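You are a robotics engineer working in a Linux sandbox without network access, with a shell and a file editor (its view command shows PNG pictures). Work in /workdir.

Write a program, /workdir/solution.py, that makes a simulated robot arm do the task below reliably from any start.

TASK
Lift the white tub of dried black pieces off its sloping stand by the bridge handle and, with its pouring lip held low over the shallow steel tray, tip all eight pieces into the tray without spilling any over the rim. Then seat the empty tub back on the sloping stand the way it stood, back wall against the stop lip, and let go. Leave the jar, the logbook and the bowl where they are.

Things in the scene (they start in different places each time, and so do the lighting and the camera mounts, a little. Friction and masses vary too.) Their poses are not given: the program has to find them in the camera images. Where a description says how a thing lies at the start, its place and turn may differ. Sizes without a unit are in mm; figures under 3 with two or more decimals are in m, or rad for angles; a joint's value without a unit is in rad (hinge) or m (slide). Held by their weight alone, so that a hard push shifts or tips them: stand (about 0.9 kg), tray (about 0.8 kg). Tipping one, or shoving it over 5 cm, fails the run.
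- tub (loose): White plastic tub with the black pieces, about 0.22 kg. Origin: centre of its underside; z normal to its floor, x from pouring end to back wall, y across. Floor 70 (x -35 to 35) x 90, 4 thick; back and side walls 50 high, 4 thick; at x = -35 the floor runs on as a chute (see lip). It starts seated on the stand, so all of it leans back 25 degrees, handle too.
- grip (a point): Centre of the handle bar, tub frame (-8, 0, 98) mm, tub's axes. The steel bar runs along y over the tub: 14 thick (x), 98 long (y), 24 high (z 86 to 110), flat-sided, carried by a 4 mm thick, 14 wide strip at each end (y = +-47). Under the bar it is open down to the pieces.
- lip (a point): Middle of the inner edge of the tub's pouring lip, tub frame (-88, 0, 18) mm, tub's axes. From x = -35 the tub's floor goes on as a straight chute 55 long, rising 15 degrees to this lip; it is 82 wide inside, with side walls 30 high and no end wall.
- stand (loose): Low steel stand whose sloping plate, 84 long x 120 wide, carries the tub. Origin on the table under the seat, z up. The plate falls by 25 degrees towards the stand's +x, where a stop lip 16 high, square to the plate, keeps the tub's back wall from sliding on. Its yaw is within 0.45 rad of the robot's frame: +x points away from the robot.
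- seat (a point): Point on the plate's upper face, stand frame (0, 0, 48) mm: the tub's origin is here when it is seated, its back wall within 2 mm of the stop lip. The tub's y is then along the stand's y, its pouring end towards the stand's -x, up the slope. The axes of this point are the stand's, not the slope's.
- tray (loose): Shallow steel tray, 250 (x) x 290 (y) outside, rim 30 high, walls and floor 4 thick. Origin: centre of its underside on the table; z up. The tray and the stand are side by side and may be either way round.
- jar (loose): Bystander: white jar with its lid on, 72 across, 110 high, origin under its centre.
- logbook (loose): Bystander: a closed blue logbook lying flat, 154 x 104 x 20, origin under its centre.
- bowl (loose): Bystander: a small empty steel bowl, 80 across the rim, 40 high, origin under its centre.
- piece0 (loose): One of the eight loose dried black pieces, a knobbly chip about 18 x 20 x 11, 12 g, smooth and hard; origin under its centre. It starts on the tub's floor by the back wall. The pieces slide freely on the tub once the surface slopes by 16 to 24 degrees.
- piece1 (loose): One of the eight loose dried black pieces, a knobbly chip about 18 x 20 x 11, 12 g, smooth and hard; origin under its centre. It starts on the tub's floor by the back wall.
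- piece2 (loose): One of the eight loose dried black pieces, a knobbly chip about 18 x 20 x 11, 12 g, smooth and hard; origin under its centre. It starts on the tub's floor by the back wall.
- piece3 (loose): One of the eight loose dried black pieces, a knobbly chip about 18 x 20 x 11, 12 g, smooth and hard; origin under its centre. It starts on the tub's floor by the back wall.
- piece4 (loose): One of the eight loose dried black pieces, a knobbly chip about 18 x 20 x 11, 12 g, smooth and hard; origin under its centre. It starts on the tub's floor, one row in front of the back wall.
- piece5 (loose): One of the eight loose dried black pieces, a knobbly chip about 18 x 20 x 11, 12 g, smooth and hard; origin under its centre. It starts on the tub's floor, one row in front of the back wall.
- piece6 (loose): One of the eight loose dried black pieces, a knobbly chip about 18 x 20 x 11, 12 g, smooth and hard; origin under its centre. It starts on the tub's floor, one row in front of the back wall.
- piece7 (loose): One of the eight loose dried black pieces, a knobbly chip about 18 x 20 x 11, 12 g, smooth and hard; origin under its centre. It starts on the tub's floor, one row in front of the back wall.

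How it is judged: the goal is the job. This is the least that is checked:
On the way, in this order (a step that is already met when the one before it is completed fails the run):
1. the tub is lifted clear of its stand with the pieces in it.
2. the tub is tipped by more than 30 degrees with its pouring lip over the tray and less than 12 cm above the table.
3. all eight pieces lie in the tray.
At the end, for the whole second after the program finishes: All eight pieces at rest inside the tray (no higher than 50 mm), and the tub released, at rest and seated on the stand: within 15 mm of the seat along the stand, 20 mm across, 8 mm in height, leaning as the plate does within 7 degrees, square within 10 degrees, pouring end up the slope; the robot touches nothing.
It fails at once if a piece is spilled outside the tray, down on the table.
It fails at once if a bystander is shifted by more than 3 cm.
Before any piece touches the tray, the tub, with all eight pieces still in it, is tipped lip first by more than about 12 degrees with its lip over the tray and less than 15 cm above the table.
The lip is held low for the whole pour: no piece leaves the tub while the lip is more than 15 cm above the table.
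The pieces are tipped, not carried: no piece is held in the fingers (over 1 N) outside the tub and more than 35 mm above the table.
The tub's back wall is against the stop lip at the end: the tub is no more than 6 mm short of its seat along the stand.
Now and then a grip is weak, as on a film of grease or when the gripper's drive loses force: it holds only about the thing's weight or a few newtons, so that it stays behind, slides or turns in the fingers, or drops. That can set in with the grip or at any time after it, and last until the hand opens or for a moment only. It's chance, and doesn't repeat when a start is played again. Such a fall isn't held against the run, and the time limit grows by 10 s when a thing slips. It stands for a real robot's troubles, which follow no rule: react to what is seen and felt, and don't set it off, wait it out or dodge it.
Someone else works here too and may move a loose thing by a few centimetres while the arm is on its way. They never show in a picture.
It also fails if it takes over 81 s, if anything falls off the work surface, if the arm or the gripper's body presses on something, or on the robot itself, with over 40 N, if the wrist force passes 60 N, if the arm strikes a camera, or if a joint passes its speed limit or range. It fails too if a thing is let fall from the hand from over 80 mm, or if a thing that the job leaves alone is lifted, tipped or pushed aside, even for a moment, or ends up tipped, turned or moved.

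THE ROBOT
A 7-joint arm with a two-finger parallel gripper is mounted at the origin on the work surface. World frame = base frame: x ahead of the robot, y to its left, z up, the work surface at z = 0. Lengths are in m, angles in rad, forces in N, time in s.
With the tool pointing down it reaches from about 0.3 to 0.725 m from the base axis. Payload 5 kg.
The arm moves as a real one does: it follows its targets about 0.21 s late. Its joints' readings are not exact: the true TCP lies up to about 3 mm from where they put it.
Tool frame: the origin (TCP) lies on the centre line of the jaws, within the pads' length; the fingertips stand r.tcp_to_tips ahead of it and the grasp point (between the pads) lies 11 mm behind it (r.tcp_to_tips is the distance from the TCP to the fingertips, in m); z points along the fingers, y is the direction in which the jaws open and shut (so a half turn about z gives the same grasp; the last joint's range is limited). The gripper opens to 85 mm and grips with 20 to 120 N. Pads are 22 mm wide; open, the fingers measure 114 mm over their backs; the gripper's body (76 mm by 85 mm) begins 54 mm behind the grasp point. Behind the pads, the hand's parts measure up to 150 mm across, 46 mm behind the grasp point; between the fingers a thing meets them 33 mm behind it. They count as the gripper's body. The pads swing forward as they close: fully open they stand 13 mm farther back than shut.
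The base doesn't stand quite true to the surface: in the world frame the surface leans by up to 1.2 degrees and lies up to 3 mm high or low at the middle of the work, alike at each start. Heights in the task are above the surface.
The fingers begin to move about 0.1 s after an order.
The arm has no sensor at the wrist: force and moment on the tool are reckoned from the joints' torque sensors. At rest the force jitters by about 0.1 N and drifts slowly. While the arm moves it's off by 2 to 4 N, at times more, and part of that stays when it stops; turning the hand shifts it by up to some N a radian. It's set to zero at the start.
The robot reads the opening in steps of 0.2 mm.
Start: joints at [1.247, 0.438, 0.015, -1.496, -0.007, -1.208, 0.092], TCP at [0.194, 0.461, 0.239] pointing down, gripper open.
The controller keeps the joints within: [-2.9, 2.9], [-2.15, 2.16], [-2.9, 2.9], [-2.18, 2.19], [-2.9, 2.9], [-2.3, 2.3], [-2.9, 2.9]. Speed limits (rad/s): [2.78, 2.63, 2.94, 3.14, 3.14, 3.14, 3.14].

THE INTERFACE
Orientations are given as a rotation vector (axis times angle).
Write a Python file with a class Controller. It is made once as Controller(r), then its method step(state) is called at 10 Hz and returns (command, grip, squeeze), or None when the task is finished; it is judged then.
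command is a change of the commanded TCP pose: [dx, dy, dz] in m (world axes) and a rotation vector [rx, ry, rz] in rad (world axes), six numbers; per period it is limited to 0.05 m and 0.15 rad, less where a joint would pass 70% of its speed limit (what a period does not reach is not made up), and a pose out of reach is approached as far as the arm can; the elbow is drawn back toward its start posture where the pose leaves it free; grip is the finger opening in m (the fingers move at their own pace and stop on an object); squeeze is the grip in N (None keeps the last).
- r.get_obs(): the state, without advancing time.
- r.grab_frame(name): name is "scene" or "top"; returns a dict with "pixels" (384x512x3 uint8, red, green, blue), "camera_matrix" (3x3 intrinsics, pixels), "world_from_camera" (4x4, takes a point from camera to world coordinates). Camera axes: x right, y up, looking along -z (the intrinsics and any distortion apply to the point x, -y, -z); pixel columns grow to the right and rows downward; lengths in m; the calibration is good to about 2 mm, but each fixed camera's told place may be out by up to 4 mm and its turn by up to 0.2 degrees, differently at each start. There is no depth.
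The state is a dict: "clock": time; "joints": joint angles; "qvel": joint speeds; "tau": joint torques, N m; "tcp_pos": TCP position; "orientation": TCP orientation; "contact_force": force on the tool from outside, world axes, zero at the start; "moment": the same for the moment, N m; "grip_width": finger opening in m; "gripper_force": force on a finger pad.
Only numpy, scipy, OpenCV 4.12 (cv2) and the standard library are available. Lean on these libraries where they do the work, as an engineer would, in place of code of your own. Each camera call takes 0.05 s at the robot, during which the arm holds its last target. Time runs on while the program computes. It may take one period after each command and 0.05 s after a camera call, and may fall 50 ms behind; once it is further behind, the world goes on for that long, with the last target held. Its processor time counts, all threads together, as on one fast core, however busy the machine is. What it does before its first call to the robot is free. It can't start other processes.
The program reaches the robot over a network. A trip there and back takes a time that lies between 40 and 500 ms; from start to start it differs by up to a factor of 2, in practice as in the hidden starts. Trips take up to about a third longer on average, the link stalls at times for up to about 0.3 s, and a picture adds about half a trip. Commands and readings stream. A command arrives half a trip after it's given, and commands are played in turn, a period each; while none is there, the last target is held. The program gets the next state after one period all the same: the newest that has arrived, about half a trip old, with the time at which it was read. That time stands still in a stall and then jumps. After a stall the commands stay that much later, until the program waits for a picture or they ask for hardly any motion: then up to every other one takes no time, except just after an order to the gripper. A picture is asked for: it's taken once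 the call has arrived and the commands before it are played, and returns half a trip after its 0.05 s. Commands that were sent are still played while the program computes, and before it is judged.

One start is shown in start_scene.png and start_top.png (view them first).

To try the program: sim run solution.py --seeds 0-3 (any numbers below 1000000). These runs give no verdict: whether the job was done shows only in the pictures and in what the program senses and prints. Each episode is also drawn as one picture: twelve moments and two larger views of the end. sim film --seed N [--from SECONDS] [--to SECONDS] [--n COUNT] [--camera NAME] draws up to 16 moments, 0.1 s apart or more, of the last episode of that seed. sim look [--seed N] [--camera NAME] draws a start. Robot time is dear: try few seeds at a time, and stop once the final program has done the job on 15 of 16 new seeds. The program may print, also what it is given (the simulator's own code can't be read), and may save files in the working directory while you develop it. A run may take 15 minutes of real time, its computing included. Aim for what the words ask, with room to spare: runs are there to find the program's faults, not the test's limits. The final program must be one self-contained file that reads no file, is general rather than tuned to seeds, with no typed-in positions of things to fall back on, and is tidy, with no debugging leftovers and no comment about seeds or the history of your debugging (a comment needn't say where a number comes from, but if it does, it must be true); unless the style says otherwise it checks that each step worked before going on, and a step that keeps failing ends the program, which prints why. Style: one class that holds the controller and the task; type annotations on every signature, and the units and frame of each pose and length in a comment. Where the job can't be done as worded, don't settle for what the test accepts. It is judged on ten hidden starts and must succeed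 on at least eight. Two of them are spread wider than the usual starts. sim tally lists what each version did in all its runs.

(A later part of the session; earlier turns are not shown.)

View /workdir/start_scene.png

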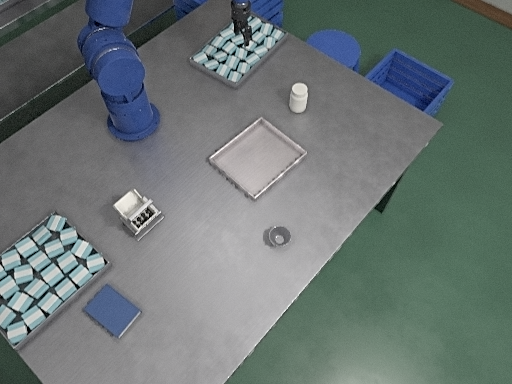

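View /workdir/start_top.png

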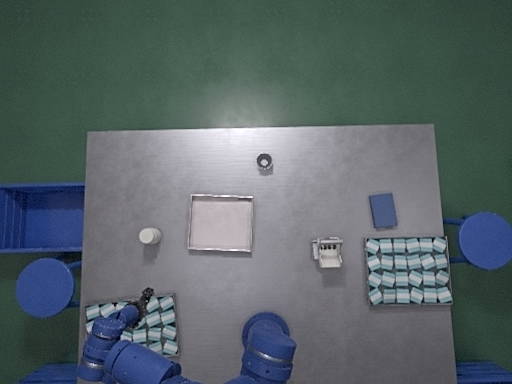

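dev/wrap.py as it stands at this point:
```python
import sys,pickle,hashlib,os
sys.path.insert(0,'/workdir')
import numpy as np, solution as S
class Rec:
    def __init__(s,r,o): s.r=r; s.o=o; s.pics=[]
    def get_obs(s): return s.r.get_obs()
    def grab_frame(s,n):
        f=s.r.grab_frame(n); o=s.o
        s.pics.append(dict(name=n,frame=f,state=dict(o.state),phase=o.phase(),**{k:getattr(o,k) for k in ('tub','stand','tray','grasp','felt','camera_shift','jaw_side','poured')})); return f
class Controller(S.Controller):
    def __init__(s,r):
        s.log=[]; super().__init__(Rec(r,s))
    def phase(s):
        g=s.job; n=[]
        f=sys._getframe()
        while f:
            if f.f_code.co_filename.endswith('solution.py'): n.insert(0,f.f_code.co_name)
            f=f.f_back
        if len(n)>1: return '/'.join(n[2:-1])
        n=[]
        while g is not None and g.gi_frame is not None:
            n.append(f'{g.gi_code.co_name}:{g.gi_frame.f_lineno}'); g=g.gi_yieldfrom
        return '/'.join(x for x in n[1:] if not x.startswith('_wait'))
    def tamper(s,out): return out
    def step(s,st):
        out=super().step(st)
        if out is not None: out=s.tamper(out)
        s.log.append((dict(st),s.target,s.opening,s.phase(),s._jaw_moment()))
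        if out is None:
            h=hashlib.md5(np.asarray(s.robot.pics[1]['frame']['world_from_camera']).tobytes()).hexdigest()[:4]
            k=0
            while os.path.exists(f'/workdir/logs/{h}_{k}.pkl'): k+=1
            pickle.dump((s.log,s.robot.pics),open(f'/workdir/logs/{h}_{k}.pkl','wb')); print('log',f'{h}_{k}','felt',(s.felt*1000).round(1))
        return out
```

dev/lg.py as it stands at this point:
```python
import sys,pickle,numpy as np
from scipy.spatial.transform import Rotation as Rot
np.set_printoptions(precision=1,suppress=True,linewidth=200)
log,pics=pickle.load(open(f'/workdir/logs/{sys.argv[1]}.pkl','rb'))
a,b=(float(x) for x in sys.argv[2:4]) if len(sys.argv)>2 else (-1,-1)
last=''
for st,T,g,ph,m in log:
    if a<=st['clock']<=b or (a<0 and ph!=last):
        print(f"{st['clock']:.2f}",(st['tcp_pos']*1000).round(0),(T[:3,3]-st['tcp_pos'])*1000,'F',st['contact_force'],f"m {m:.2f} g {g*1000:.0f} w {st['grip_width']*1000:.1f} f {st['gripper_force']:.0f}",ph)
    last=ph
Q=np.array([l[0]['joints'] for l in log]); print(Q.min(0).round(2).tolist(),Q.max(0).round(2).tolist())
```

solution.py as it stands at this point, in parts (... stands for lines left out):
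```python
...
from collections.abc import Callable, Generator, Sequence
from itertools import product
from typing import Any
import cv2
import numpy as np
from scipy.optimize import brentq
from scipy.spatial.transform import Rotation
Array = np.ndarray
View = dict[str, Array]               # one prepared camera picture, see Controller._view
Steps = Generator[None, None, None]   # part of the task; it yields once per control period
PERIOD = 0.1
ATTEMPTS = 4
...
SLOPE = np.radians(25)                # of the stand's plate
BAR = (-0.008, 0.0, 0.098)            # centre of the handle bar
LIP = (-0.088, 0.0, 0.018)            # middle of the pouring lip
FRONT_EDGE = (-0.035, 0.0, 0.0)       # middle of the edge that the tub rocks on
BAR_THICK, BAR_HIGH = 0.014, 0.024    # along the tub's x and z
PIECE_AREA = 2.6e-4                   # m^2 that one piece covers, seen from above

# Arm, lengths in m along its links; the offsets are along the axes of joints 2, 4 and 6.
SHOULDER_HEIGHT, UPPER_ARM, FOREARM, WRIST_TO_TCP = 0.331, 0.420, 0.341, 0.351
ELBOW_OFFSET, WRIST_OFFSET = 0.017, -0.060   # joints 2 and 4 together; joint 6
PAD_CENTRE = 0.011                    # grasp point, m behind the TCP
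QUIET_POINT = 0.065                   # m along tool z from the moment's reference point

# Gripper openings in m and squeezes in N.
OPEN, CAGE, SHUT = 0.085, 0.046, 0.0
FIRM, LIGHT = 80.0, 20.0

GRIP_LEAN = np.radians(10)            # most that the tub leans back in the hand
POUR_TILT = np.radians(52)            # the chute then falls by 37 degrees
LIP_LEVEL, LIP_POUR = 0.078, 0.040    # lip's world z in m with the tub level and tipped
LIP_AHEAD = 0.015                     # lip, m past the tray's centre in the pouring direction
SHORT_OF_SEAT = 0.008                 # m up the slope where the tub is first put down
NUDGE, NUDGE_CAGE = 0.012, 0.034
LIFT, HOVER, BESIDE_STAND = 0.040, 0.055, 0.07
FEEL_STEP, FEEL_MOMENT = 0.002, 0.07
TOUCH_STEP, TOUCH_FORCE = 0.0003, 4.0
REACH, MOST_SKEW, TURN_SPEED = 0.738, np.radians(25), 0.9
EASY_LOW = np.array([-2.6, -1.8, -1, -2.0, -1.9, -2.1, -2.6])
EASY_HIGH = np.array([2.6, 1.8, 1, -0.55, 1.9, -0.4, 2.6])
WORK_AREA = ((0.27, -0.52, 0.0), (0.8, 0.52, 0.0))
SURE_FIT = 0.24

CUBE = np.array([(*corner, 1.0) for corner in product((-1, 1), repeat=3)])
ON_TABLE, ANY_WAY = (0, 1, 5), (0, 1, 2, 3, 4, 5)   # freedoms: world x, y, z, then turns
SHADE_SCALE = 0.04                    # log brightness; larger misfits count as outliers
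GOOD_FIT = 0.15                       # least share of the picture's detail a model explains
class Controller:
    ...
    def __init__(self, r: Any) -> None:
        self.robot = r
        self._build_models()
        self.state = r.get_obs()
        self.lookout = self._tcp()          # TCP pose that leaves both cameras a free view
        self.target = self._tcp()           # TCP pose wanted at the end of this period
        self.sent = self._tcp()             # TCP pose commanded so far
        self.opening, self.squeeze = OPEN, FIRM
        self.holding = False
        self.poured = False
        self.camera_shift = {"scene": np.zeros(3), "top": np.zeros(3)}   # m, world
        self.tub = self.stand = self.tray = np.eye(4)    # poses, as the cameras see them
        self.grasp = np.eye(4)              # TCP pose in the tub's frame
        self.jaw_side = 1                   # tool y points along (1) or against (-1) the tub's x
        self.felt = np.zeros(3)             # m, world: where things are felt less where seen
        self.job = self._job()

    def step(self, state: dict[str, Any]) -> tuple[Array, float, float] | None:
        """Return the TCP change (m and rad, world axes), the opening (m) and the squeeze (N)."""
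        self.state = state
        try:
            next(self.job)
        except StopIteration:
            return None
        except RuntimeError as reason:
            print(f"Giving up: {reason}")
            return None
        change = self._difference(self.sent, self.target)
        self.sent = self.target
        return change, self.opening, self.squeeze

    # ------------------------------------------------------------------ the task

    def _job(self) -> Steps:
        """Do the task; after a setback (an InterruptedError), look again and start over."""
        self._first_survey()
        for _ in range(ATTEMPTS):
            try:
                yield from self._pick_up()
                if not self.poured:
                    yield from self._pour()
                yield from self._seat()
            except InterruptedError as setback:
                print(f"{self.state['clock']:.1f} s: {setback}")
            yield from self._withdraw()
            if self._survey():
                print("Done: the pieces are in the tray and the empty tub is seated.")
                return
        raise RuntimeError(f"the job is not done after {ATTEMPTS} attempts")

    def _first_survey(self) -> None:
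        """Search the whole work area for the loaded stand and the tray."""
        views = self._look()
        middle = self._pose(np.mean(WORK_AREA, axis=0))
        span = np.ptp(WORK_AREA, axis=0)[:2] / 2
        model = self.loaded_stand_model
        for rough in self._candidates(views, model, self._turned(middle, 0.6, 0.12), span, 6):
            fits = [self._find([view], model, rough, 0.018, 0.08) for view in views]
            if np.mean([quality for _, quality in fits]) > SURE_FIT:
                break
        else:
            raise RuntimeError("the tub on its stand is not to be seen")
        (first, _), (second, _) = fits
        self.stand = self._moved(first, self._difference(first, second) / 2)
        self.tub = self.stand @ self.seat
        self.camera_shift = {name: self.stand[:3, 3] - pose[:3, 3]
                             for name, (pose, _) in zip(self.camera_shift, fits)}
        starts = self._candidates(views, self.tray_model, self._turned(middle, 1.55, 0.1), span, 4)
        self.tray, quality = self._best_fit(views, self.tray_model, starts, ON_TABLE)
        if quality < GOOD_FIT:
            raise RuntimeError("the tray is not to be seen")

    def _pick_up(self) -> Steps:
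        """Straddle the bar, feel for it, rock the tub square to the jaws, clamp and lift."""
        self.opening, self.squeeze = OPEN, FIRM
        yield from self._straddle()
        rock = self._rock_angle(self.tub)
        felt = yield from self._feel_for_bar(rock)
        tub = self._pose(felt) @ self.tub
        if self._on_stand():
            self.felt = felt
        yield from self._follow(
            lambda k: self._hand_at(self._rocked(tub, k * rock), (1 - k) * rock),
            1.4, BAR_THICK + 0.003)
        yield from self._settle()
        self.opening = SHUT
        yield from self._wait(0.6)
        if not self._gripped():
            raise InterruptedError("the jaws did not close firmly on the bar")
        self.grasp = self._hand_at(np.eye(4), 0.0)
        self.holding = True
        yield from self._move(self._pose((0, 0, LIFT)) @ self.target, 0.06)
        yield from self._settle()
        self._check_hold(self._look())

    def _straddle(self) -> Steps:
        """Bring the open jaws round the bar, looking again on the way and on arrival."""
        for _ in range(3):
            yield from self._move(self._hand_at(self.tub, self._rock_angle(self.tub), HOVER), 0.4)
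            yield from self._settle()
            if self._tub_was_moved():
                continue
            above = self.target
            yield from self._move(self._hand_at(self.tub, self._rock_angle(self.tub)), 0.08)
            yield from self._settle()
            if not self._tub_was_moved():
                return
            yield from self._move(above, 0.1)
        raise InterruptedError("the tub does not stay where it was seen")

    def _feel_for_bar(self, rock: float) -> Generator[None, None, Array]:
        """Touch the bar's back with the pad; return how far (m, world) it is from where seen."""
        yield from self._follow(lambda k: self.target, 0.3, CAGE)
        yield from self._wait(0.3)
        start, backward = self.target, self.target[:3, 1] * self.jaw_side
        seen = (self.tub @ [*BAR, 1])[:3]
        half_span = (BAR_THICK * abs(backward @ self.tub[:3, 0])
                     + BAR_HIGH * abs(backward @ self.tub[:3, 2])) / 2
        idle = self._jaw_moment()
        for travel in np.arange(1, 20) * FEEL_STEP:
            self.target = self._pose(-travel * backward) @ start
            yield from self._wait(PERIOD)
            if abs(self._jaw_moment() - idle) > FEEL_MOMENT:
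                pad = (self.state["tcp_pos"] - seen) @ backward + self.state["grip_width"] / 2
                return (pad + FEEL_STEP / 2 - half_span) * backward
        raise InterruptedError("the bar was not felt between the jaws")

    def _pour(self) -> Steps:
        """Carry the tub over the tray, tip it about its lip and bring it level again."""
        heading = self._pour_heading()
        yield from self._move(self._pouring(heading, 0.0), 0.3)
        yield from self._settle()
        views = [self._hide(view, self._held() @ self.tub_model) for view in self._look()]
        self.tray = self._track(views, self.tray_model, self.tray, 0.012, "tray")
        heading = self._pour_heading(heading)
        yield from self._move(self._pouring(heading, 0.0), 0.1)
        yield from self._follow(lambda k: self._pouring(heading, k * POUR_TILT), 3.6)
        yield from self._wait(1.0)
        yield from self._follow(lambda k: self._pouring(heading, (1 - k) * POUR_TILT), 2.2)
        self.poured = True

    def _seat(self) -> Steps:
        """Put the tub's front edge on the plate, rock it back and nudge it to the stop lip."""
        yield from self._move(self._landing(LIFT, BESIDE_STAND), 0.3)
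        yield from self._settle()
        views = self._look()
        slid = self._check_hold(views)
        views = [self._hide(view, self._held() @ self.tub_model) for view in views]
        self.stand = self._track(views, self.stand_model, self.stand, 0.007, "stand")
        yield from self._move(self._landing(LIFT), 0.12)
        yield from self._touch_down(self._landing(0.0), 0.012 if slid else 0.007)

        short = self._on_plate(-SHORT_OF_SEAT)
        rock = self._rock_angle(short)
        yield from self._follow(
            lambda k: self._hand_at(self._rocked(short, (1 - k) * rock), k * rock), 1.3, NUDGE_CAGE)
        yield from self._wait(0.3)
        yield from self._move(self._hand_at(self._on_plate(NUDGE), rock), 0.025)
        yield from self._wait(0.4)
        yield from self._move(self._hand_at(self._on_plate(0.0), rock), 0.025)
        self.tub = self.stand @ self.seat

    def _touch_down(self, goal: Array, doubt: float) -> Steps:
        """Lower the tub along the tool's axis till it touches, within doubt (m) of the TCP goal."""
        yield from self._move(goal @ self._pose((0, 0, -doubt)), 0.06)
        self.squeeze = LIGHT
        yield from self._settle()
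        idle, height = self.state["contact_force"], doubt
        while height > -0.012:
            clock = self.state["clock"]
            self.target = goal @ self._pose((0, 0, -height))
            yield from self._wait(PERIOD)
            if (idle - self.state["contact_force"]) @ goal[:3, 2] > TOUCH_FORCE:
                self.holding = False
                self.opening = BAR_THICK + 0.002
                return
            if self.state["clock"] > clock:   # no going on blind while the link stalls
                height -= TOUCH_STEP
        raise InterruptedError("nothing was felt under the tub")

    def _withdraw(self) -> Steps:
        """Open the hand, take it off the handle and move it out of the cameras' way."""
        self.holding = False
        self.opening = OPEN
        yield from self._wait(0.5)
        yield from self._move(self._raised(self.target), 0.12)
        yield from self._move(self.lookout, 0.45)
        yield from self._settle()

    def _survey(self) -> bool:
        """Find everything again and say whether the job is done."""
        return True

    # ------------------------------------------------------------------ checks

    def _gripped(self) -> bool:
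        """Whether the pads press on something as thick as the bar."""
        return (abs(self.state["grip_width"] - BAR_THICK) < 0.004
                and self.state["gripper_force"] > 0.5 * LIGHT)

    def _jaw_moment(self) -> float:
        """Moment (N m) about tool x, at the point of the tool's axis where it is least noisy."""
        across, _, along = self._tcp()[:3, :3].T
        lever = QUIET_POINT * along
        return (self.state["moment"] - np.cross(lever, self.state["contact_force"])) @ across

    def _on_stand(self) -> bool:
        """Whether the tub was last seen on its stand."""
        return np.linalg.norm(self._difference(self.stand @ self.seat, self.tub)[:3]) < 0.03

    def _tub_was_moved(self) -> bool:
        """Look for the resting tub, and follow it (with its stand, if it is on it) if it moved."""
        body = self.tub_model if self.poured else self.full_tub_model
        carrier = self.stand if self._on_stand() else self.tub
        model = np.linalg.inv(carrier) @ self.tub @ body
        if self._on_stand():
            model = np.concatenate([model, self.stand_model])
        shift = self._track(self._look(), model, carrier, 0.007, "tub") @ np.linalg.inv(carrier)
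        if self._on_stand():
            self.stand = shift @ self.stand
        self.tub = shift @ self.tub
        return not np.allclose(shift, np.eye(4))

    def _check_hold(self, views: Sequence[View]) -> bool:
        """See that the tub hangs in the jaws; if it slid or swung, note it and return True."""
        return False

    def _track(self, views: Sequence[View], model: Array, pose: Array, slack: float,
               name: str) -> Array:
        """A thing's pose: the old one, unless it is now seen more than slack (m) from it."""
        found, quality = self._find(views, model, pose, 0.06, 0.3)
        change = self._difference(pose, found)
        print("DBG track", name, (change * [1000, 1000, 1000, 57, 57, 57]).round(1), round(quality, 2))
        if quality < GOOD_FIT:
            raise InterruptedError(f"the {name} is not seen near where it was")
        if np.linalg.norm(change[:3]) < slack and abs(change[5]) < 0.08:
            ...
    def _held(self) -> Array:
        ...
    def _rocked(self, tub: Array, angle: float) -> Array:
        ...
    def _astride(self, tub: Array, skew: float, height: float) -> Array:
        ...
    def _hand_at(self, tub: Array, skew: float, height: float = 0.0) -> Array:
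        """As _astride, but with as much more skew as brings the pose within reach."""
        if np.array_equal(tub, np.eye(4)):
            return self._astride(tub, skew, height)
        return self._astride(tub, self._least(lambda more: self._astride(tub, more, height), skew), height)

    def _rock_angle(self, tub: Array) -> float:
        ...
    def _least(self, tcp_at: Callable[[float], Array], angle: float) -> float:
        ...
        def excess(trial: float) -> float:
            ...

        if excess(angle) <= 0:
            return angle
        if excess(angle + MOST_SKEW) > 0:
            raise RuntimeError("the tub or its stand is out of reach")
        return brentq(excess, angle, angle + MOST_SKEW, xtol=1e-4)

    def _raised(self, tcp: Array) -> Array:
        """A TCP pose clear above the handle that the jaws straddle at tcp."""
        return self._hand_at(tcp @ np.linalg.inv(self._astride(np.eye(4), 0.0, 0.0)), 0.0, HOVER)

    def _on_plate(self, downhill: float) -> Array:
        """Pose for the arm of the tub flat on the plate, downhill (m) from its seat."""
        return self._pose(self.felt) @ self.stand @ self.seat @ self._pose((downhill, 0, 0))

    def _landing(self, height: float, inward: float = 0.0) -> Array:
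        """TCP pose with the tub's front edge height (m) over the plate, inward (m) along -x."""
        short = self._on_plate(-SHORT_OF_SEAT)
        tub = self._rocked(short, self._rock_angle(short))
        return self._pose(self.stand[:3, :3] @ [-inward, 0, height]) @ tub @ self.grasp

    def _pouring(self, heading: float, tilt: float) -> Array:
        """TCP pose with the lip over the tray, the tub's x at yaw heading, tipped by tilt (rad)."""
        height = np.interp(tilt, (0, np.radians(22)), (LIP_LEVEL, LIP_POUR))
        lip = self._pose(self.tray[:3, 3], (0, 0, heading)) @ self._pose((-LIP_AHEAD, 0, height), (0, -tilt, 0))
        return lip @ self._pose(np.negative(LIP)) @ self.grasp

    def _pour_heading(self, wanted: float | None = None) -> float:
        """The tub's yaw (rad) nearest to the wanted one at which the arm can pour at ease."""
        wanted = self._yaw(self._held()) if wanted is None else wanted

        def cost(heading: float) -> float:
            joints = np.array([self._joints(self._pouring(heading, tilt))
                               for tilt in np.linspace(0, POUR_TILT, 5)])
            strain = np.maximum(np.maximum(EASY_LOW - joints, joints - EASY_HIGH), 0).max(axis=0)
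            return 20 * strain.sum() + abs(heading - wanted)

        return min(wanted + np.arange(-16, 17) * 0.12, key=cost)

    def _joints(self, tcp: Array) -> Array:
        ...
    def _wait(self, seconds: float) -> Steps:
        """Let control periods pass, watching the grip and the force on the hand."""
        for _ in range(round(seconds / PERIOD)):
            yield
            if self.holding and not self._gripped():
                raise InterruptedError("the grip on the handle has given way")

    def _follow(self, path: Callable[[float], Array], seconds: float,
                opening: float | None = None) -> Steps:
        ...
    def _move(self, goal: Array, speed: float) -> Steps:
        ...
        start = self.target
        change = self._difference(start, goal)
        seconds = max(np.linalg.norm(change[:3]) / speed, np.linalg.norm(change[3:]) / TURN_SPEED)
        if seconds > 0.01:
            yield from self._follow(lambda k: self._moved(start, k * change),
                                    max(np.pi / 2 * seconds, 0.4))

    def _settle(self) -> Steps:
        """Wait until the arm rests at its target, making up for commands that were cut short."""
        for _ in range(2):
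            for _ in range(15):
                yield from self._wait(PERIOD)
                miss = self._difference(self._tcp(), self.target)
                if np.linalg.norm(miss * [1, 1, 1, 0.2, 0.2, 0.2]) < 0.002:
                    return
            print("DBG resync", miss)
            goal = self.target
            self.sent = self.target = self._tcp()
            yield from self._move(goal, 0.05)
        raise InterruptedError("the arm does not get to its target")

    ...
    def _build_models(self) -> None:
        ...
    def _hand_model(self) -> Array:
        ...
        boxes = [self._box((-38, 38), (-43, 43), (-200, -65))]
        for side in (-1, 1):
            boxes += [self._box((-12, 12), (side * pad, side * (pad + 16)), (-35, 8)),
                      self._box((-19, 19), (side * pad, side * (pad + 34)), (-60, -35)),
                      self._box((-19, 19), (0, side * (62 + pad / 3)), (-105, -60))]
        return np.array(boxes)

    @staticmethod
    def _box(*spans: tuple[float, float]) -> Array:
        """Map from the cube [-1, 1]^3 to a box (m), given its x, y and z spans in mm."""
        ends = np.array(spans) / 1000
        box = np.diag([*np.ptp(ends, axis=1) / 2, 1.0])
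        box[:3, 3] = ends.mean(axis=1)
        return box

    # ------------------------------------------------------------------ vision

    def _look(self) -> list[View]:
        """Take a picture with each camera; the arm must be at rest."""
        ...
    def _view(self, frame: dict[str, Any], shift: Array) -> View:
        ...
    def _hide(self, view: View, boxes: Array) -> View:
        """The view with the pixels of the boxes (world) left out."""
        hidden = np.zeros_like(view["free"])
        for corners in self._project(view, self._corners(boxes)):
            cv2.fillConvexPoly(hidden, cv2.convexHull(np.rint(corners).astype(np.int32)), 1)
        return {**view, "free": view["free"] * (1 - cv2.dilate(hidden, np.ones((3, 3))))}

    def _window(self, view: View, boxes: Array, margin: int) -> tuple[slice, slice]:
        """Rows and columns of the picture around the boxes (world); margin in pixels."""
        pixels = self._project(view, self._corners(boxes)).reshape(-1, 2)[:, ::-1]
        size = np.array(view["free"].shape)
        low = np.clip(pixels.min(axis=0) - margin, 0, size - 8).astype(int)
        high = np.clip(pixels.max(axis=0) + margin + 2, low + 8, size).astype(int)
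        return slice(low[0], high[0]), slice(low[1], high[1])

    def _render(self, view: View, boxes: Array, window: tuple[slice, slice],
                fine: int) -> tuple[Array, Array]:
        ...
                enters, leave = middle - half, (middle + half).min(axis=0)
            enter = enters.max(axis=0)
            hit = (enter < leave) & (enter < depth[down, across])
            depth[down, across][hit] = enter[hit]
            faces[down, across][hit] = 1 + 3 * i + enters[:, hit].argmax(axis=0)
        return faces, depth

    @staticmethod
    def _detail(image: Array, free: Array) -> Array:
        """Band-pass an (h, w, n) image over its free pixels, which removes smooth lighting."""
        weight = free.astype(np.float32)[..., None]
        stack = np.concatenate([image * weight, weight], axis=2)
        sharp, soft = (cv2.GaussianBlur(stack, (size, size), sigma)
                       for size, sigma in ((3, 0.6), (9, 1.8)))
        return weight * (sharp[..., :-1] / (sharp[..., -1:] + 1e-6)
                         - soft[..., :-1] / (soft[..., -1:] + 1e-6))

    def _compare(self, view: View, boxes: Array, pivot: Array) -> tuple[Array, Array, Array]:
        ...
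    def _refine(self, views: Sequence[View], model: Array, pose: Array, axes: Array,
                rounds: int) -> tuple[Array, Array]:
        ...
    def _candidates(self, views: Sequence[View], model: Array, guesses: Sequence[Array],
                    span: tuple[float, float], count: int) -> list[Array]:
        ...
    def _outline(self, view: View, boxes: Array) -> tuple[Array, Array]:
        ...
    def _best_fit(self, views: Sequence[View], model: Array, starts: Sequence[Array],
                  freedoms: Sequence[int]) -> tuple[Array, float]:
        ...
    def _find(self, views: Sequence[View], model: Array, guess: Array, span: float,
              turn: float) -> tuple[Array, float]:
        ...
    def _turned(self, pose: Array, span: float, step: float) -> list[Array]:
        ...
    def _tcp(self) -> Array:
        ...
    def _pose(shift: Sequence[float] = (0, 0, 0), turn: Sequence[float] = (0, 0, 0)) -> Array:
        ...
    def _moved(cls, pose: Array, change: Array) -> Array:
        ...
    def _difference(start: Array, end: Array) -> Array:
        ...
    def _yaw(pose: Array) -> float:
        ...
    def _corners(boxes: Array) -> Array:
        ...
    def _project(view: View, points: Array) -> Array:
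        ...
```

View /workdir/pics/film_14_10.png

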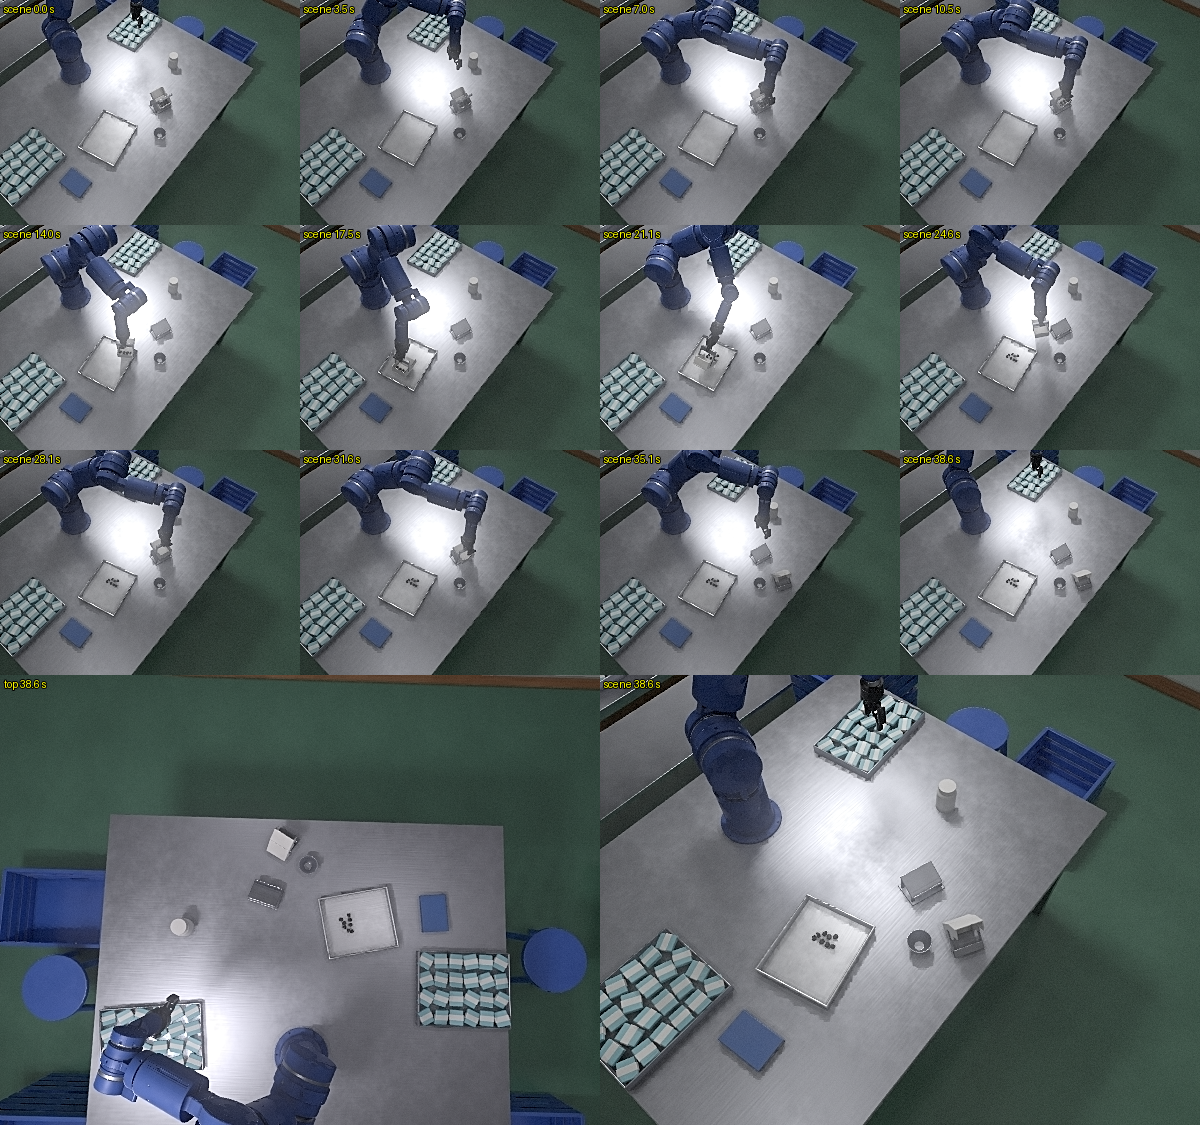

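```bash
cd /workdir; python3 - <<'E'
import pickle,numpy as np
for n,a,b in (('a661_0',8,10.3),('a661_0',29,34),('d5ce_0',9,12.1)):
    log,_=pickle.load(open(f'logs/{n}.pkl','rb'))
    print(n,[(round(s['clock'],1),round(s['gripper_force'],2),round(s['grip_width']*1000,1)) for s,*_ in log if a<=s['clock']<=b])
E
sim film --seed 10 --from 28.5 --to 35 --n 16
```

```text
a661_0 [(8.0, 0.0, 51.3), (8.1, 0.0, 46.0), (8.2, 0.0, 46.0), (8.3, 0.0, 46.0), (8.4, 0.0, 46.0), (8.5, 0.0, 46.0), (8.6, 0.0, 46.0), (8.7, 0.0, 45.7), (8.8, 0.0, 44.5), (8.9, 0.0, 42.9), (9.0, 0.0, 40.6), (9.1, 0.0, 37.8), (9.2, 0.0, 34.8), (9.3, 0.5, 31.5), (9.4, 0.51, 28.4), (9.5, 0.46, 25.2), (9.6, 0.53, 22.4), (9.7, 0.59, 20.1), (9.8, 3.05, 18.5), (9.9, 10.67, 17.7), (10.0, 12.9, 17.3), (10.1, 11.67, 17.3), (10.2, 77.67, 14.4)]
a661_0 [(29.0, 83.84, 12.2), (29.1, 83.76, 12.2), (29.2, 0.28, 16.2), (29.3, 0.35, 17.0), (29.4, 0.36, 18.3), (29.5, 0.42, 19.8), (29.6, 0.45, 21.8), (29.7, 0.0, 23.9), (29.8, 0.0, 26.1), (29.9, 0.0, 28.2), (30.0, 0.0, 30.0), (30.1, 0.0, 31.7), (30.2, 0.0, 33.0), (30.3, 0.0, 33.7), (30.4, 0.0, 34.0), (30.5, 0.0, 34.0), (30.6, 0.08, 34.0), (30.7, 0.06, 34.0), (30.8, 0.08, 34.0), (30.9, 0.06, 34.0), (31.0, 0.09, 34.0), (31.1, 0.05, 34.0), (31.2, 0.12, 34.0), (31.3, 0.11, 34.0), (31.4, 0.13, 34.0), (31.5, 0.1, 34.0), (31.6, 0.08, 34.0), (31.7, 0.06, 34.0), (31.8, 0.04, 34.0), (31.9, 0.04, 34.0), (32.0, 0.03, 34.0), (32.1, 0.02, 34.0), (32.2, 0.02, 34.0), (32.3, 0.01, 34.0), (32.4, 0.0, 34.0), (32.5, 0.0, 34.0), (32.6, 0.0, 34.0), (32.7, 0.0, 34.0), (32.8, 0.0, 34.0), (32.9, 0.0, 34.0), (33.0, 0.18, 34.0), (33.1, 0.03, 34.0), (33.2, 0.05, 34.0), (33.3, 0.0, 39.9), (33.4, 0.0, 54.6), (33.5, 0.08, 69.1), (33.6, 0.16, 82.3), (33.7, 0.19, 85.0), (33.8, 0.24, 85.0), (33.9, 0.18, 85.0)]
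d5ce_0 [(9.1, 0.0, 46.0), (9.2, 0.0, 46.0), (9.3, 0.0, 46.0), (9.4, 0.0, 46.0), (9.5, 0.0, 46.0), (9.6, 0.0, 46.0), (9.7, 0.0, 46.0), (9.8, 0.0, 45.7), (9.9, 0.0, 44.5), (10.0, 0.0, 42.9), (10.1, 0.05, 40.6), (10.2, 0.93, 37.9), (10.3, 0.67, 34.8), (10.4, 0.79, 31.5), (10.5, 1.01, 28.4), (10.6, 0.85, 25.2), (10.7, 0.82, 22.6), (10.8, 0.56, 20.1), (10.9, 0.36, 18.5), (11.0, 0.41, 17.3), (11.1, 0.4, 17.0), (11.2, 0.4, 17.0), (11.3, 77.96, 12.9), (11.4, 77.74, 12.7), (11.5, 77.12, 12.5), (11.6, 10.25, 14.4), (11.7, 9.38, 14.4), (11.8, 9.3, 14.5), (11.9, 9.31, 14.5), (12.0, 0.29, 22.9), (12.1, 0.32, 37.8)]
picture: /workdir/pics/part_0_10.png
```

```bash
cd /workdir; python3 -c "
import cv2; im=cv2.imread('pics/part_0_10.png'); print(im.shape)
h,w=im.shape[0]//4,im.shape[1]//4
import numpy as np
t=[cv2.resize(im[i*h+int(.3*h):i*h+int(.6*h),j*w+int(.45*w):j*w+int(.675*w)],(400,400),interpolation=cv2.INTER_CUBIC) for i in range(4) for j in range(4)]
cv2.imwrite('/tmp/z.png',np.vstack([np.hstack(t[k*4:k*4+4]) for k in range(4)]))"
```

View /tmp/z.png

```text
(900, 1200, 3)
```

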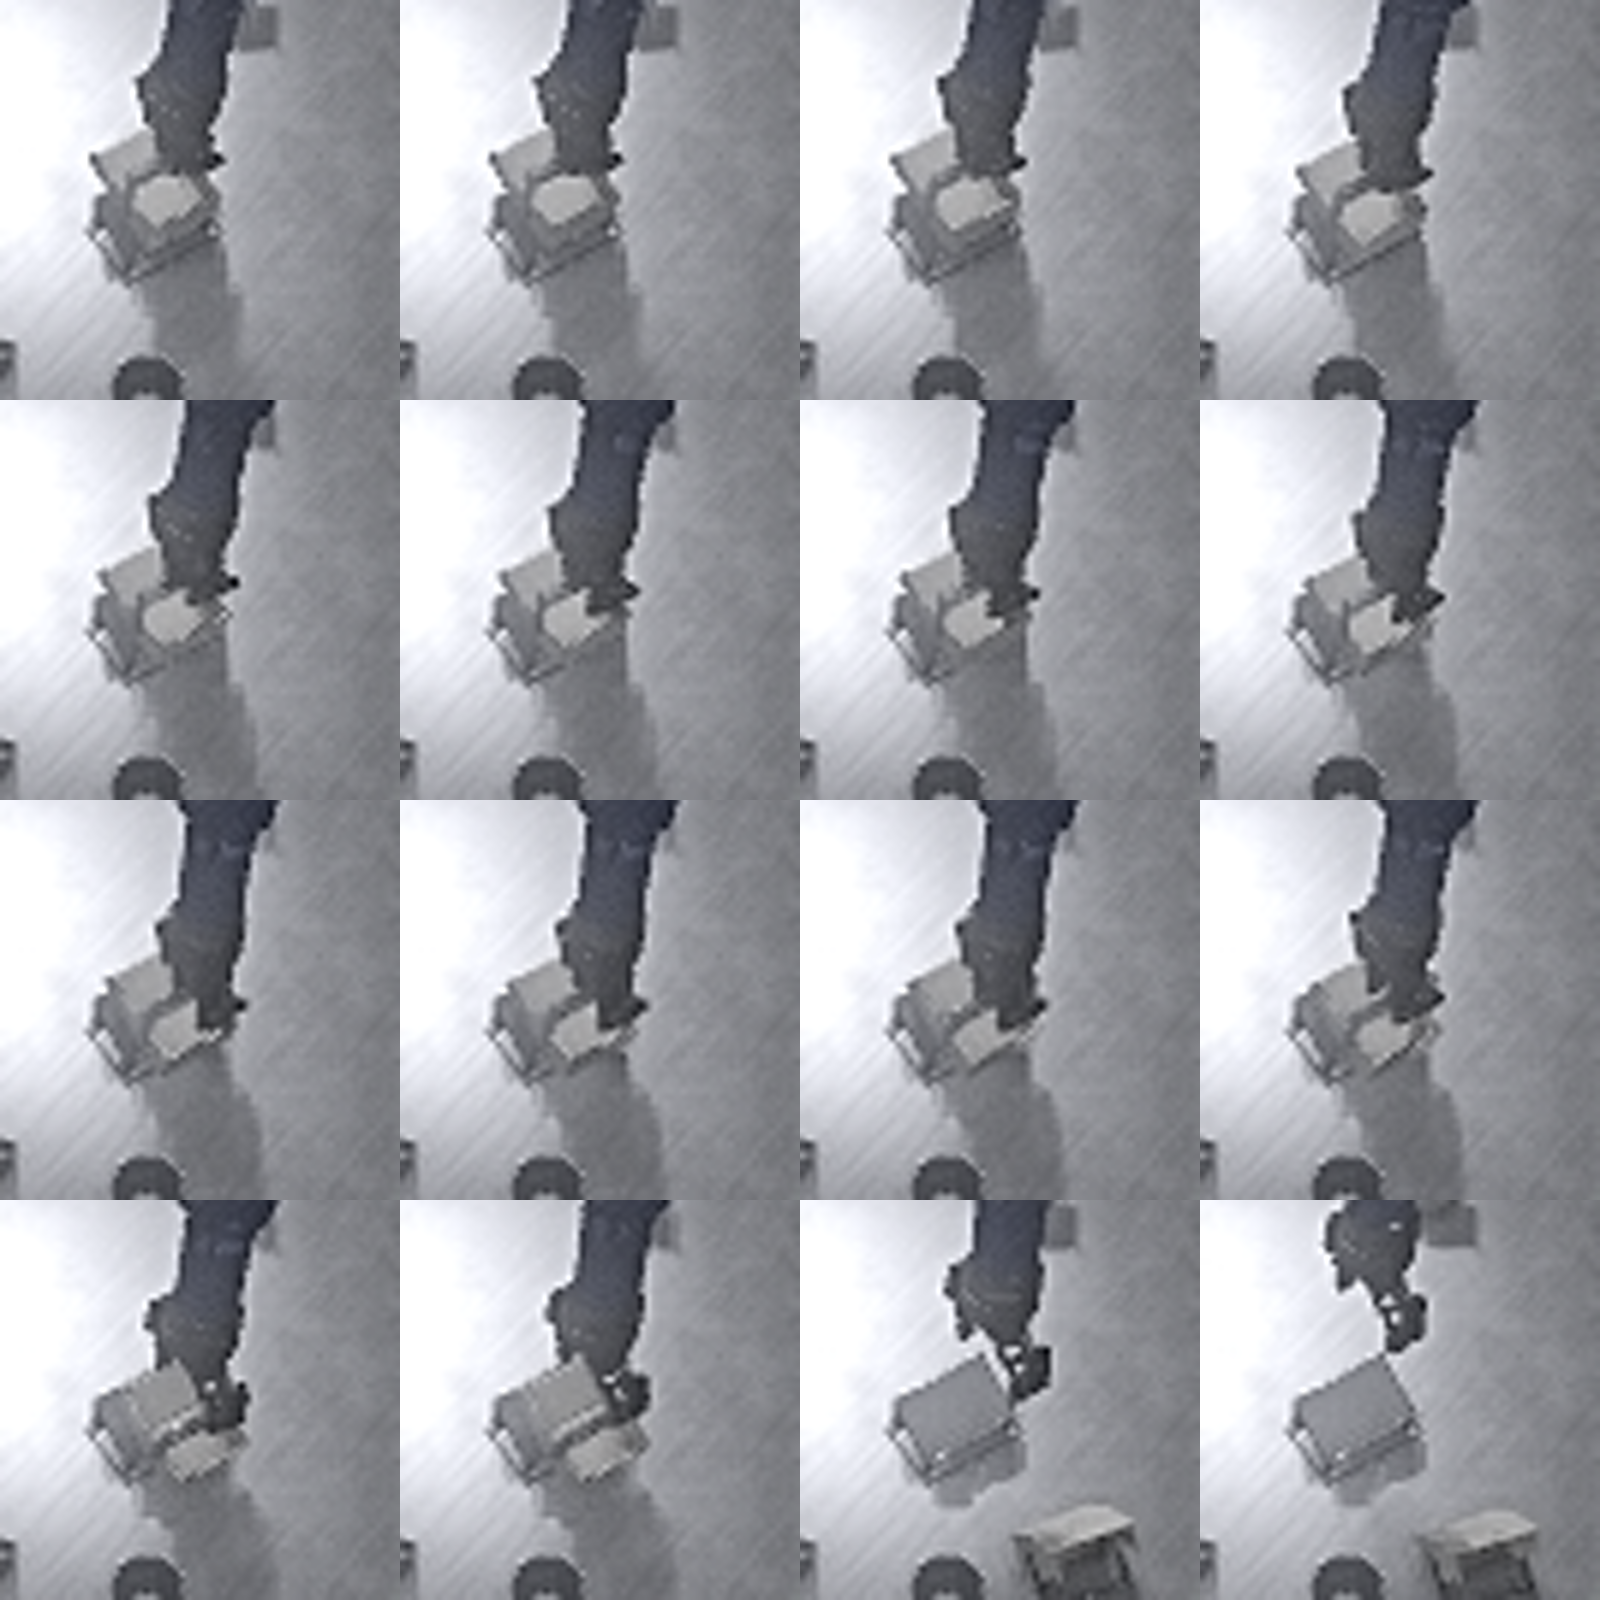

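```bash
cd /workdir; python3 - <<'E'
s=open('solution.py').read()
a=s.index("    def _job(self)"); b=s.index("    def _first_survey")
s=s[:a]+'''    def _job(self) -> Steps:
        """Do the task; after a setback (an InterruptedError), put things right and go on."""
        self._first_survey()
        for _ in range(ATTEMPTS):
            try:
                yield from self._pick_up()
                if not self.poured:
                    yield from self._pour()
                yield from self._seat()
            except InterruptedError as setback:
                print(f"{self.state['clock']:.1f} s: {setback}.")
                if (yield from self._rescue()):
                    continue
            yield from self._withdraw()
            if self._survey():
                print("Done: the pieces are in the tray and the empty tub is seated.")
                return
        raise RuntimeError(f"the job is not done after {ATTEMPTS} attempts")

'''+s[b:]
a=s.index("    def _pick_up(self)"); b=s.index("    def _straddle")
s=s[:a]+'''    def _pick_up(self) -> Steps:
        """Straddle the bar, feel for it, rock the tub square to the jaws, clamp and lift."""
        yield from self._straddle()
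        felt = yield from self._feel_for_bar()
        if self._on_stand():
            self.felt = felt
        tub = self._pose(felt) @ self.tub
        rock = self._rock_angle(tub)
        yield from self._follow(
            lambda k: self._hand_at(self._rocked(tub, k * rock), (1 - k) * rock),
            0.7 + 2.5 * rock, LOOSE)
        yield from self._settle()
        self.opening = SHUT
        self.grasp = self._astride(np.eye(4), 0.0, 0.0)
        yield from self._wait(0.6)
        self.least_pad_force = SQUEEZE / 2
        clamped = self.target
        yield from self._move(self._pose((0, 0, TRIAL_LIFT)) @ clamped, 0.05)
        yield from self._settle()
        self._check_hold(self._look())
        yield from self._move(self._pose((0, 0, LIFT)) @ clamped, 0.09)

'''+s[b:]
a=s.index("    def _straddle"); b=s.index("    def _pour(self)")
s=s[:a]+'''    def _straddle(self) -> Steps:
        """Bring the open jaws round the bar, looking again on the way and on arrival."""
        self.opening = OPEN
        for _ in range(3):
            tub = self.tub @ self._pose((-FEEL_OFFSET, 0, 0))
            skew = self._rock_angle(self.tub)
            yield from self._move(self._hand_at(tub, skew, HOVER), 0.4)
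            yield from self._settle()
            if self._tub_was_moved():
                continue
            above = self.target
            self.opening = FEEL_OPENING
            astride = self._hand_at(self.tub, skew) @ self._pose((0, -FEEL_OFFSET * self.jaw_side, 0))
            yield from self._move(astride, 0.08)
            yield from self._settle()
            if not self._tub_was_moved():
                return
            self.opening = OPEN
            yield from self._move(above, 0.1)
        raise InterruptedError("the tub does not stay where it was seen")

    def _feel_for_bar(self) -> Generator[None, None, Array]:
        """Close until the back pad touches; return the bar's place less its seen one (m, world)."""
        while self.state["gripper_force"] < FEEL_FORCE:
            if self.state["grip_width"] < LOOSE + 0.001:
                raise InterruptedError("the bar was not felt between the jaws")
            self.opening = max(self.opening - FEEL_STEP, LOOSE)
            yield from self._wait(PERIOD)
        tcp = self._tcp()
        backward = tcp[:3, 1] * self.jaw_side
        pad = (tcp @ [0, 0, 0, 1] - self.tub @ [*BAR, 1])[:3] @ backward + self.state["grip_width"] / 2
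        return (pad - self._bar_span(self.tub, tcp) / 2) * backward

'''+s[b:]
a=s.index("    def _pour(self)"); b=s.index("    def _survey")
s=s[:a]+'''    def _pour(self) -> Steps:
        """Carry the tub over the tray, tip it about its lip and bring it level again."""
        heading = self._pour_heading(self._yaw(self._held()))
        yield from self._move(self._pouring(heading, 0.0), 0.3)
        yield from self._settle()
        views = self._look()
        self._check_hold(views)
        self.tray = self._track(self._past_tub(views), self.tray_model, self.tray, 0.012, "tray")
        heading = self._pour_heading(heading)
        yield from self._move(self._pouring(heading, 0.0), 0.1)
        yield from self._follow(lambda k: self._pouring(heading, k * POUR_TILT), 3.4)
        yield from self._wait(0.8)
        self.poured = True
        yield from self._follow(lambda k: self._pouring(heading, (1 - k) * POUR_TILT), 2.0)

    def _seat(self) -> Steps:
        """Carry the tub to the stand, look where that is now, and seat the tub on it."""
        beside = self._pose(self.felt) @ self.stand @ self._pose(BESIDE_STAND) @ self.grasp
        yield from self._move(beside, 0.3)
        yield from self._settle()
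        views = self._look()
        self.stand = self._track(self._past_tub(views), self.stand_model, self.stand, 0.007, "stand")
        self._check_hold(views)
        yield from self._put_on_stand()
        yield from self._slide_home()

    def _put_on_stand(self) -> Steps:
        """Put the tub's front edge on the plate a little uphill, and let it rock back flat."""
        uphill = self._on_plate(-SHORT_OF_SEAT)
        rock = self._rock_angle(uphill)
        yield from self._put_down(self._rocked(uphill, rock))
        yield from self._follow(
            lambda k: self._hand_at(self._rocked(uphill, (1 - k) * rock), k * rock),
            0.7 + 2.5 * rock, self._bar_span(uphill, self._hand_at(uphill, rock)) + CAGE_PLAY)
        self.tub = self._pose(-self.felt) @ uphill

    def _put_down(self, tub: Array) -> Steps:
        """Lower the tub to the pose given until it touches, and loosen the jaws."""
        goal = tub @ self.grasp
        clearance = np.clip(self.target[2, 3] - goal[2, 3], TOUCH_DOUBT, LIFT)
        yield from self._move(self._pose((0, 0, clearance)) @ goal, 0.15)
        yield from self._move(self._pose((0, 0, TOUCH_DOUBT)) @ goal, 0.07)
        yield from self._settle()
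        idle = self.state["contact_force"][2]
        touched = yield from self._creep(np.array([0, 0, -TOUCH_STEP]), 2 * TOUCH_DOUBT,
                               lambda: self.state["contact_force"][2] > idle + TOUCH_FORCE)
        print("DBG touch", touched, (self.target[2, 3] - goal[2, 3]) * 1000, (self.state["tcp_pos"][2] - goal[2, 3]) * 1000)
        self.least_pad_force = None
        self.opening = LOOSE

    def _slide_home(self) -> Steps:
        """Slide the tub to the stop lip. The jaws are just too close for it to tip over."""
        downhill = self._on_plate(0.0)[:3, 0]
        yield from self._settle()
        felt = yield from self._creep(SLIDE_STEP * downhill, SHORT_OF_SEAT + 0.018,
                                      lambda: self.state["gripper_force"] > STOP_FORCE)
        print("DBG stop", felt, (self._tcp() @ [0, 0, -PAD_CENTRE, 1] - self._on_plate(0.0) @ [*BAR, 1])[:3] @ downhill * 1000)
        if not felt:
            print("The stop lip was not felt.")
        start, back = self.target, self._pose(-EASE_BACK * downhill) @ self._tcp()
        change = self._difference(start, back)
        yield from self._follow(lambda k: self._moved(start, k * change), 0.7, self.opening + 0.006)
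        yield from self._follow(lambda k: back, 0.7, 0.05)
        self.tub = self.stand @ self.seat

    def _rescue(self) -> Generator[None, None, bool]:
        """If the tub is still in the jaws, put it down close by; return whether that worked."""
        if self.least_pad_force is None:
            return False
        self.least_pad_force = 0.0
        self.tub = held = self._held()
        to_stand, to_tray = (np.hypot(*(held - place)[:2, 3]) for place in (self.stand, self.tray))
        try:
            yield from self._wait(PERIOD)
            if to_stand < to_tray:
                yield from self._put_on_stand()
            else:
                level = self._pouring(self._yaw(held), 0.0)
                yield from self._move(level, 0.2)
                self.tub = level @ np.linalg.inv(self.grasp)
                self.tub[2, 3] = TRAY_FLOOR
                yield from self._put_down(self.tub)
            yield from self._let_go()
        except InterruptedError as setback:
            print(f"{self.state['clock']:.1f} s: {setback}.")
            return False
        return True

    def _let_go(self) -> Steps:
        """Open the hand and raise it clear of the handle."""
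        self.least_pad_force = None
        self.opening = OPEN
        yield from self._wait(0.4)
        start = self.target
        between_pads = start @ np.linalg.inv(self._astride(np.eye(4), 0.0, 0.0))
        yield from self._move(self._hand_at(between_pads, 0.0, HOVER), 0.12)

    def _withdraw(self) -> Steps:
        """Let go and move the arm out of the cameras' way."""
        yield from self._let_go()
        yield from self._move(self.lookout, 0.45)
        yield from self._settle()

'''+s[b:]
s=s.replace('''        """Find everything again and say whether the job is done."""
''','''        """Find everything again and say whether the job is done."""
        self._look()
''')
a=s.index("    def _gripped"); b=s.index("    def _on_stand")
s=s[:a]+'''    def _watch_grip(self) -> None:
        """Raise a setback if the tub should be clamped but is not."""
        if self.least_pad_force is None:
            return
        if self.state["grip_width"] < BAR_THICK / 2:
            self.tub = self._held()
            self.least_pad_force = None
            raise InterruptedError("the tub has slipped out of the jaws")
        if self.state["gripper_force"] < self.least_pad_force:
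            raise InterruptedError("the grip has gone weak")

'''+s[b:]
s=s.replace('''            if self.holding and not self._gripped():
                raise InterruptedError("the grip on the handle has given way")
''','''            self._watch_grip()
''')
a=s.index("    def _raised"); b=s.index("    def _on_plate")
s=s[:a]+'''    @staticmethod
    def _bar_span(tub: Array, tcp: Array) -> float:
        """Room (m) that the bar takes between the pads, for the tub's and the TCP's poses."""
        return np.abs(tcp[:3, 1] @ tub[:3, :3]) @ [BAR_THICK, 0, BAR_HIGH]

'''+s[b:]
a=s.index("    def _landing"); b=s.index("    def _pouring")
s=s[:a]+s[b:]
s=s.replace('''        if np.array_equal(tub, np.eye(4)):
            return self._astride(tub, skew, height)
''','')
s=s.replace("np.interp(tilt, (0, np.radians(22)), (LIP_LEVEL, LIP_POUR))","np.interp(tilt, (0, POUR_TILT), (LIP_LEVEL, LIP_POUR))")
s=s.replace("wanted: float | None = None)","wanted: float)").replace("        wanted = self._yaw(self._held()) if wanted is None else wanted\n","")
s=s.replace("    def _settle(self)",'''    def _creep(self, step: Array, distance: float,
               arrived: Callable[[], bool]) -> Generator[None, None, bool]:
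        """Move by step (m, world) each period until arrived(), for at most distance (m)."""
        while distance > 0:
            clock = self.state["clock"]
            yield from self._wait(PERIOD)
            if arrived():
                return True
            if self.state["clock"] > clock:   # no going on blind while the link stalls
                self.target = self._pose(step) @ self.target
                distance -= np.linalg.norm(step)
        return False

    def _settle(self)''')
s=s.replace("    def _window(",'''    def _past_tub(self, views: Sequence[View]) -> list[View]:
        """The views with the tub in the hand left out."""
        return [self._hide(view, self._held() @ self.tub_model) for view in views]

    def _window(''')
s=s.replace("""        self.opening, self.squeeze = OPEN, FIRM
        self.holding = False
""","""        self.opening = OPEN
        self.least_pad_force: float | None = None   # N; None unless the tub is clamped
""").replace("self.opening, self.squeeze\n","self.opening, SQUEEZE\n")
a=s.index("QUIET_POINT ="); b=s.index("GRIP_LEAN =")
s=s[:a]+'''
OPEN, FEEL_OPENING, LOOSE, SHUT = 0.085, 0.070, 0.017, 0.0
SQUEEZE = 80.0

'''+s[b:]
s=s.replace("GRIP_LEAN = np.radians(10) ","GRIP_LEAN = np.radians(19) ")
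a=s.index("NUDGE, NUDGE_CAGE"); b=s.index("REACH, MOST")
s=s[:a]+'''LIFT, TRIAL_LIFT, HOVER, BESIDE_STAND = 0.045, 0.016, 0.055, (-0.05, 0.0, 0.1)
FEEL_STEP, FEEL_FORCE, FEEL_OFFSET = 0.003, 0.1, 0.010
TOUCH_STEP, TOUCH_FORCE, TOUCH_DOUBT = 0.0003, 7.0, 0.006
CAGE_PLAY, SLIDE_STEP, STOP_FORCE, EASE_BACK = 0.002, 0.0007, 5.0, 0.010
TRAY_FLOOR = 0.004
'''+s[b:]
open('solution.py','w').write(s)
E
sed -i 's/,s._jaw_moment()))/,0))/' dev/wrap.py
sed -i "s/m {m:.2f} //; s/'gripper_force'\]:.0f/'gripper_force']:.2f/; s/,ph)$/,ph[:44])/" dev/lg.py
sim run dev/wrap.py --seeds 10;  sim run dev/wrap.py --seeds 1
```

```text
seed 10: ran (63.59 s, 3.03 s of it while the program computed)
  peaks (forces smoothed over 0.04 s; joint_speed as a share of its limit): {'wrist_N': 56.66, 'joint_speed': 0.5}
  printed:
    DBG track tub [-0.1 -0.8  0.   0.   0.  -0.5] 0.39
    DBG track tub [ 1.3 -0.8  0.   0.   0.  -2.1] 0.4
    DBG track tray [ 5.5 -0.3  0.   0.   0.  -0. ] 0.34
    DBG track stand [-12.5   1.3   0.    0.    0.    0.3] 0.33
    The stand has moved by 13 mm.
    DBG resync [-0.0002287   0.00286311 -0.001007    0.0003777   0.00037414  0.00342933]
    DBG resync [-0.00115207  0.00195152 -0.00054731  0.00243868  0.00291533  0.00147475]
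    30.9 s: the arm does not get to its target.
    DBG touch True 3.900000000000042 6.359077152904624
    DBG resync [ 0.00127244 -0.00522482  0.00118326 -0.00363659 -0.00322609 -0.00501367]
    DBG track tub [ 4.2 -8.   0.   0.   0.   1.6] 0.34
    The tub has moved by 9 mm.
    DBG track tub [-0.2 -0.5  0.   0.   0.   0.2] 0.35
    DBG track tub [-1.1  0.1  0.   0.   0.   0.9] 0.29
    DBG track stand [-9.7 11.6  0.   0.   0.   0.1] 0.35
    The stand has moved by 15 mm.
    DBG touch True 3.300000000000053 5.296702331825859
    DBG stop True 13.455646909688632
    Done: the pieces are in the tray and the empty tub is seated.
    log a661_1 felt [-4.3  1.3  0.5]
seed 10 drawn, picture: /workdir/pics/film_16_10.png
1 run
seed 1: ran (55.44 s, 3.23 s of it while the program computed)
  peaks (forces smoothed over 0.04 s; joint_speed as a share of its limit): {'wrist_N': 15.59, 'joint_speed': 0.45}
  printed:
    DBG track tub [-0.9  2.   0.   0.   0.  -0.5] 0.32
    DBG track tub [ 1.8  0.5  0.   0.   0.  -2.7] 0.29
    12.0 s: the grip has gone weak.
    DBG touch True 0.9000000000000952 4.364405716727665
    DBG track tub [-3.8 -2.2  0.   0.   0.  -0.3] 0.29
    DBG track tub [ 0.4 -1.7  0.   0.   0.  -0.5] 0.23
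    DBG track tray [-4.5 -6.   0.   0.   0.   0.1] 0.35
    DBG track stand [-2.1 -2.9  0.   0.   0.  -0.1] 0.36
    DBG touch True -3.299999999999831 -1.2021004553448567
    DBG stop True 4.135312190124347
    Done: the pieces are in the tray and the empty tub is seated.
    log d5ce_1 felt [ 6.6  3.  -2.4]
seed 1 drawn, picture: /workdir/pics/film_17_1.png
1 run
```

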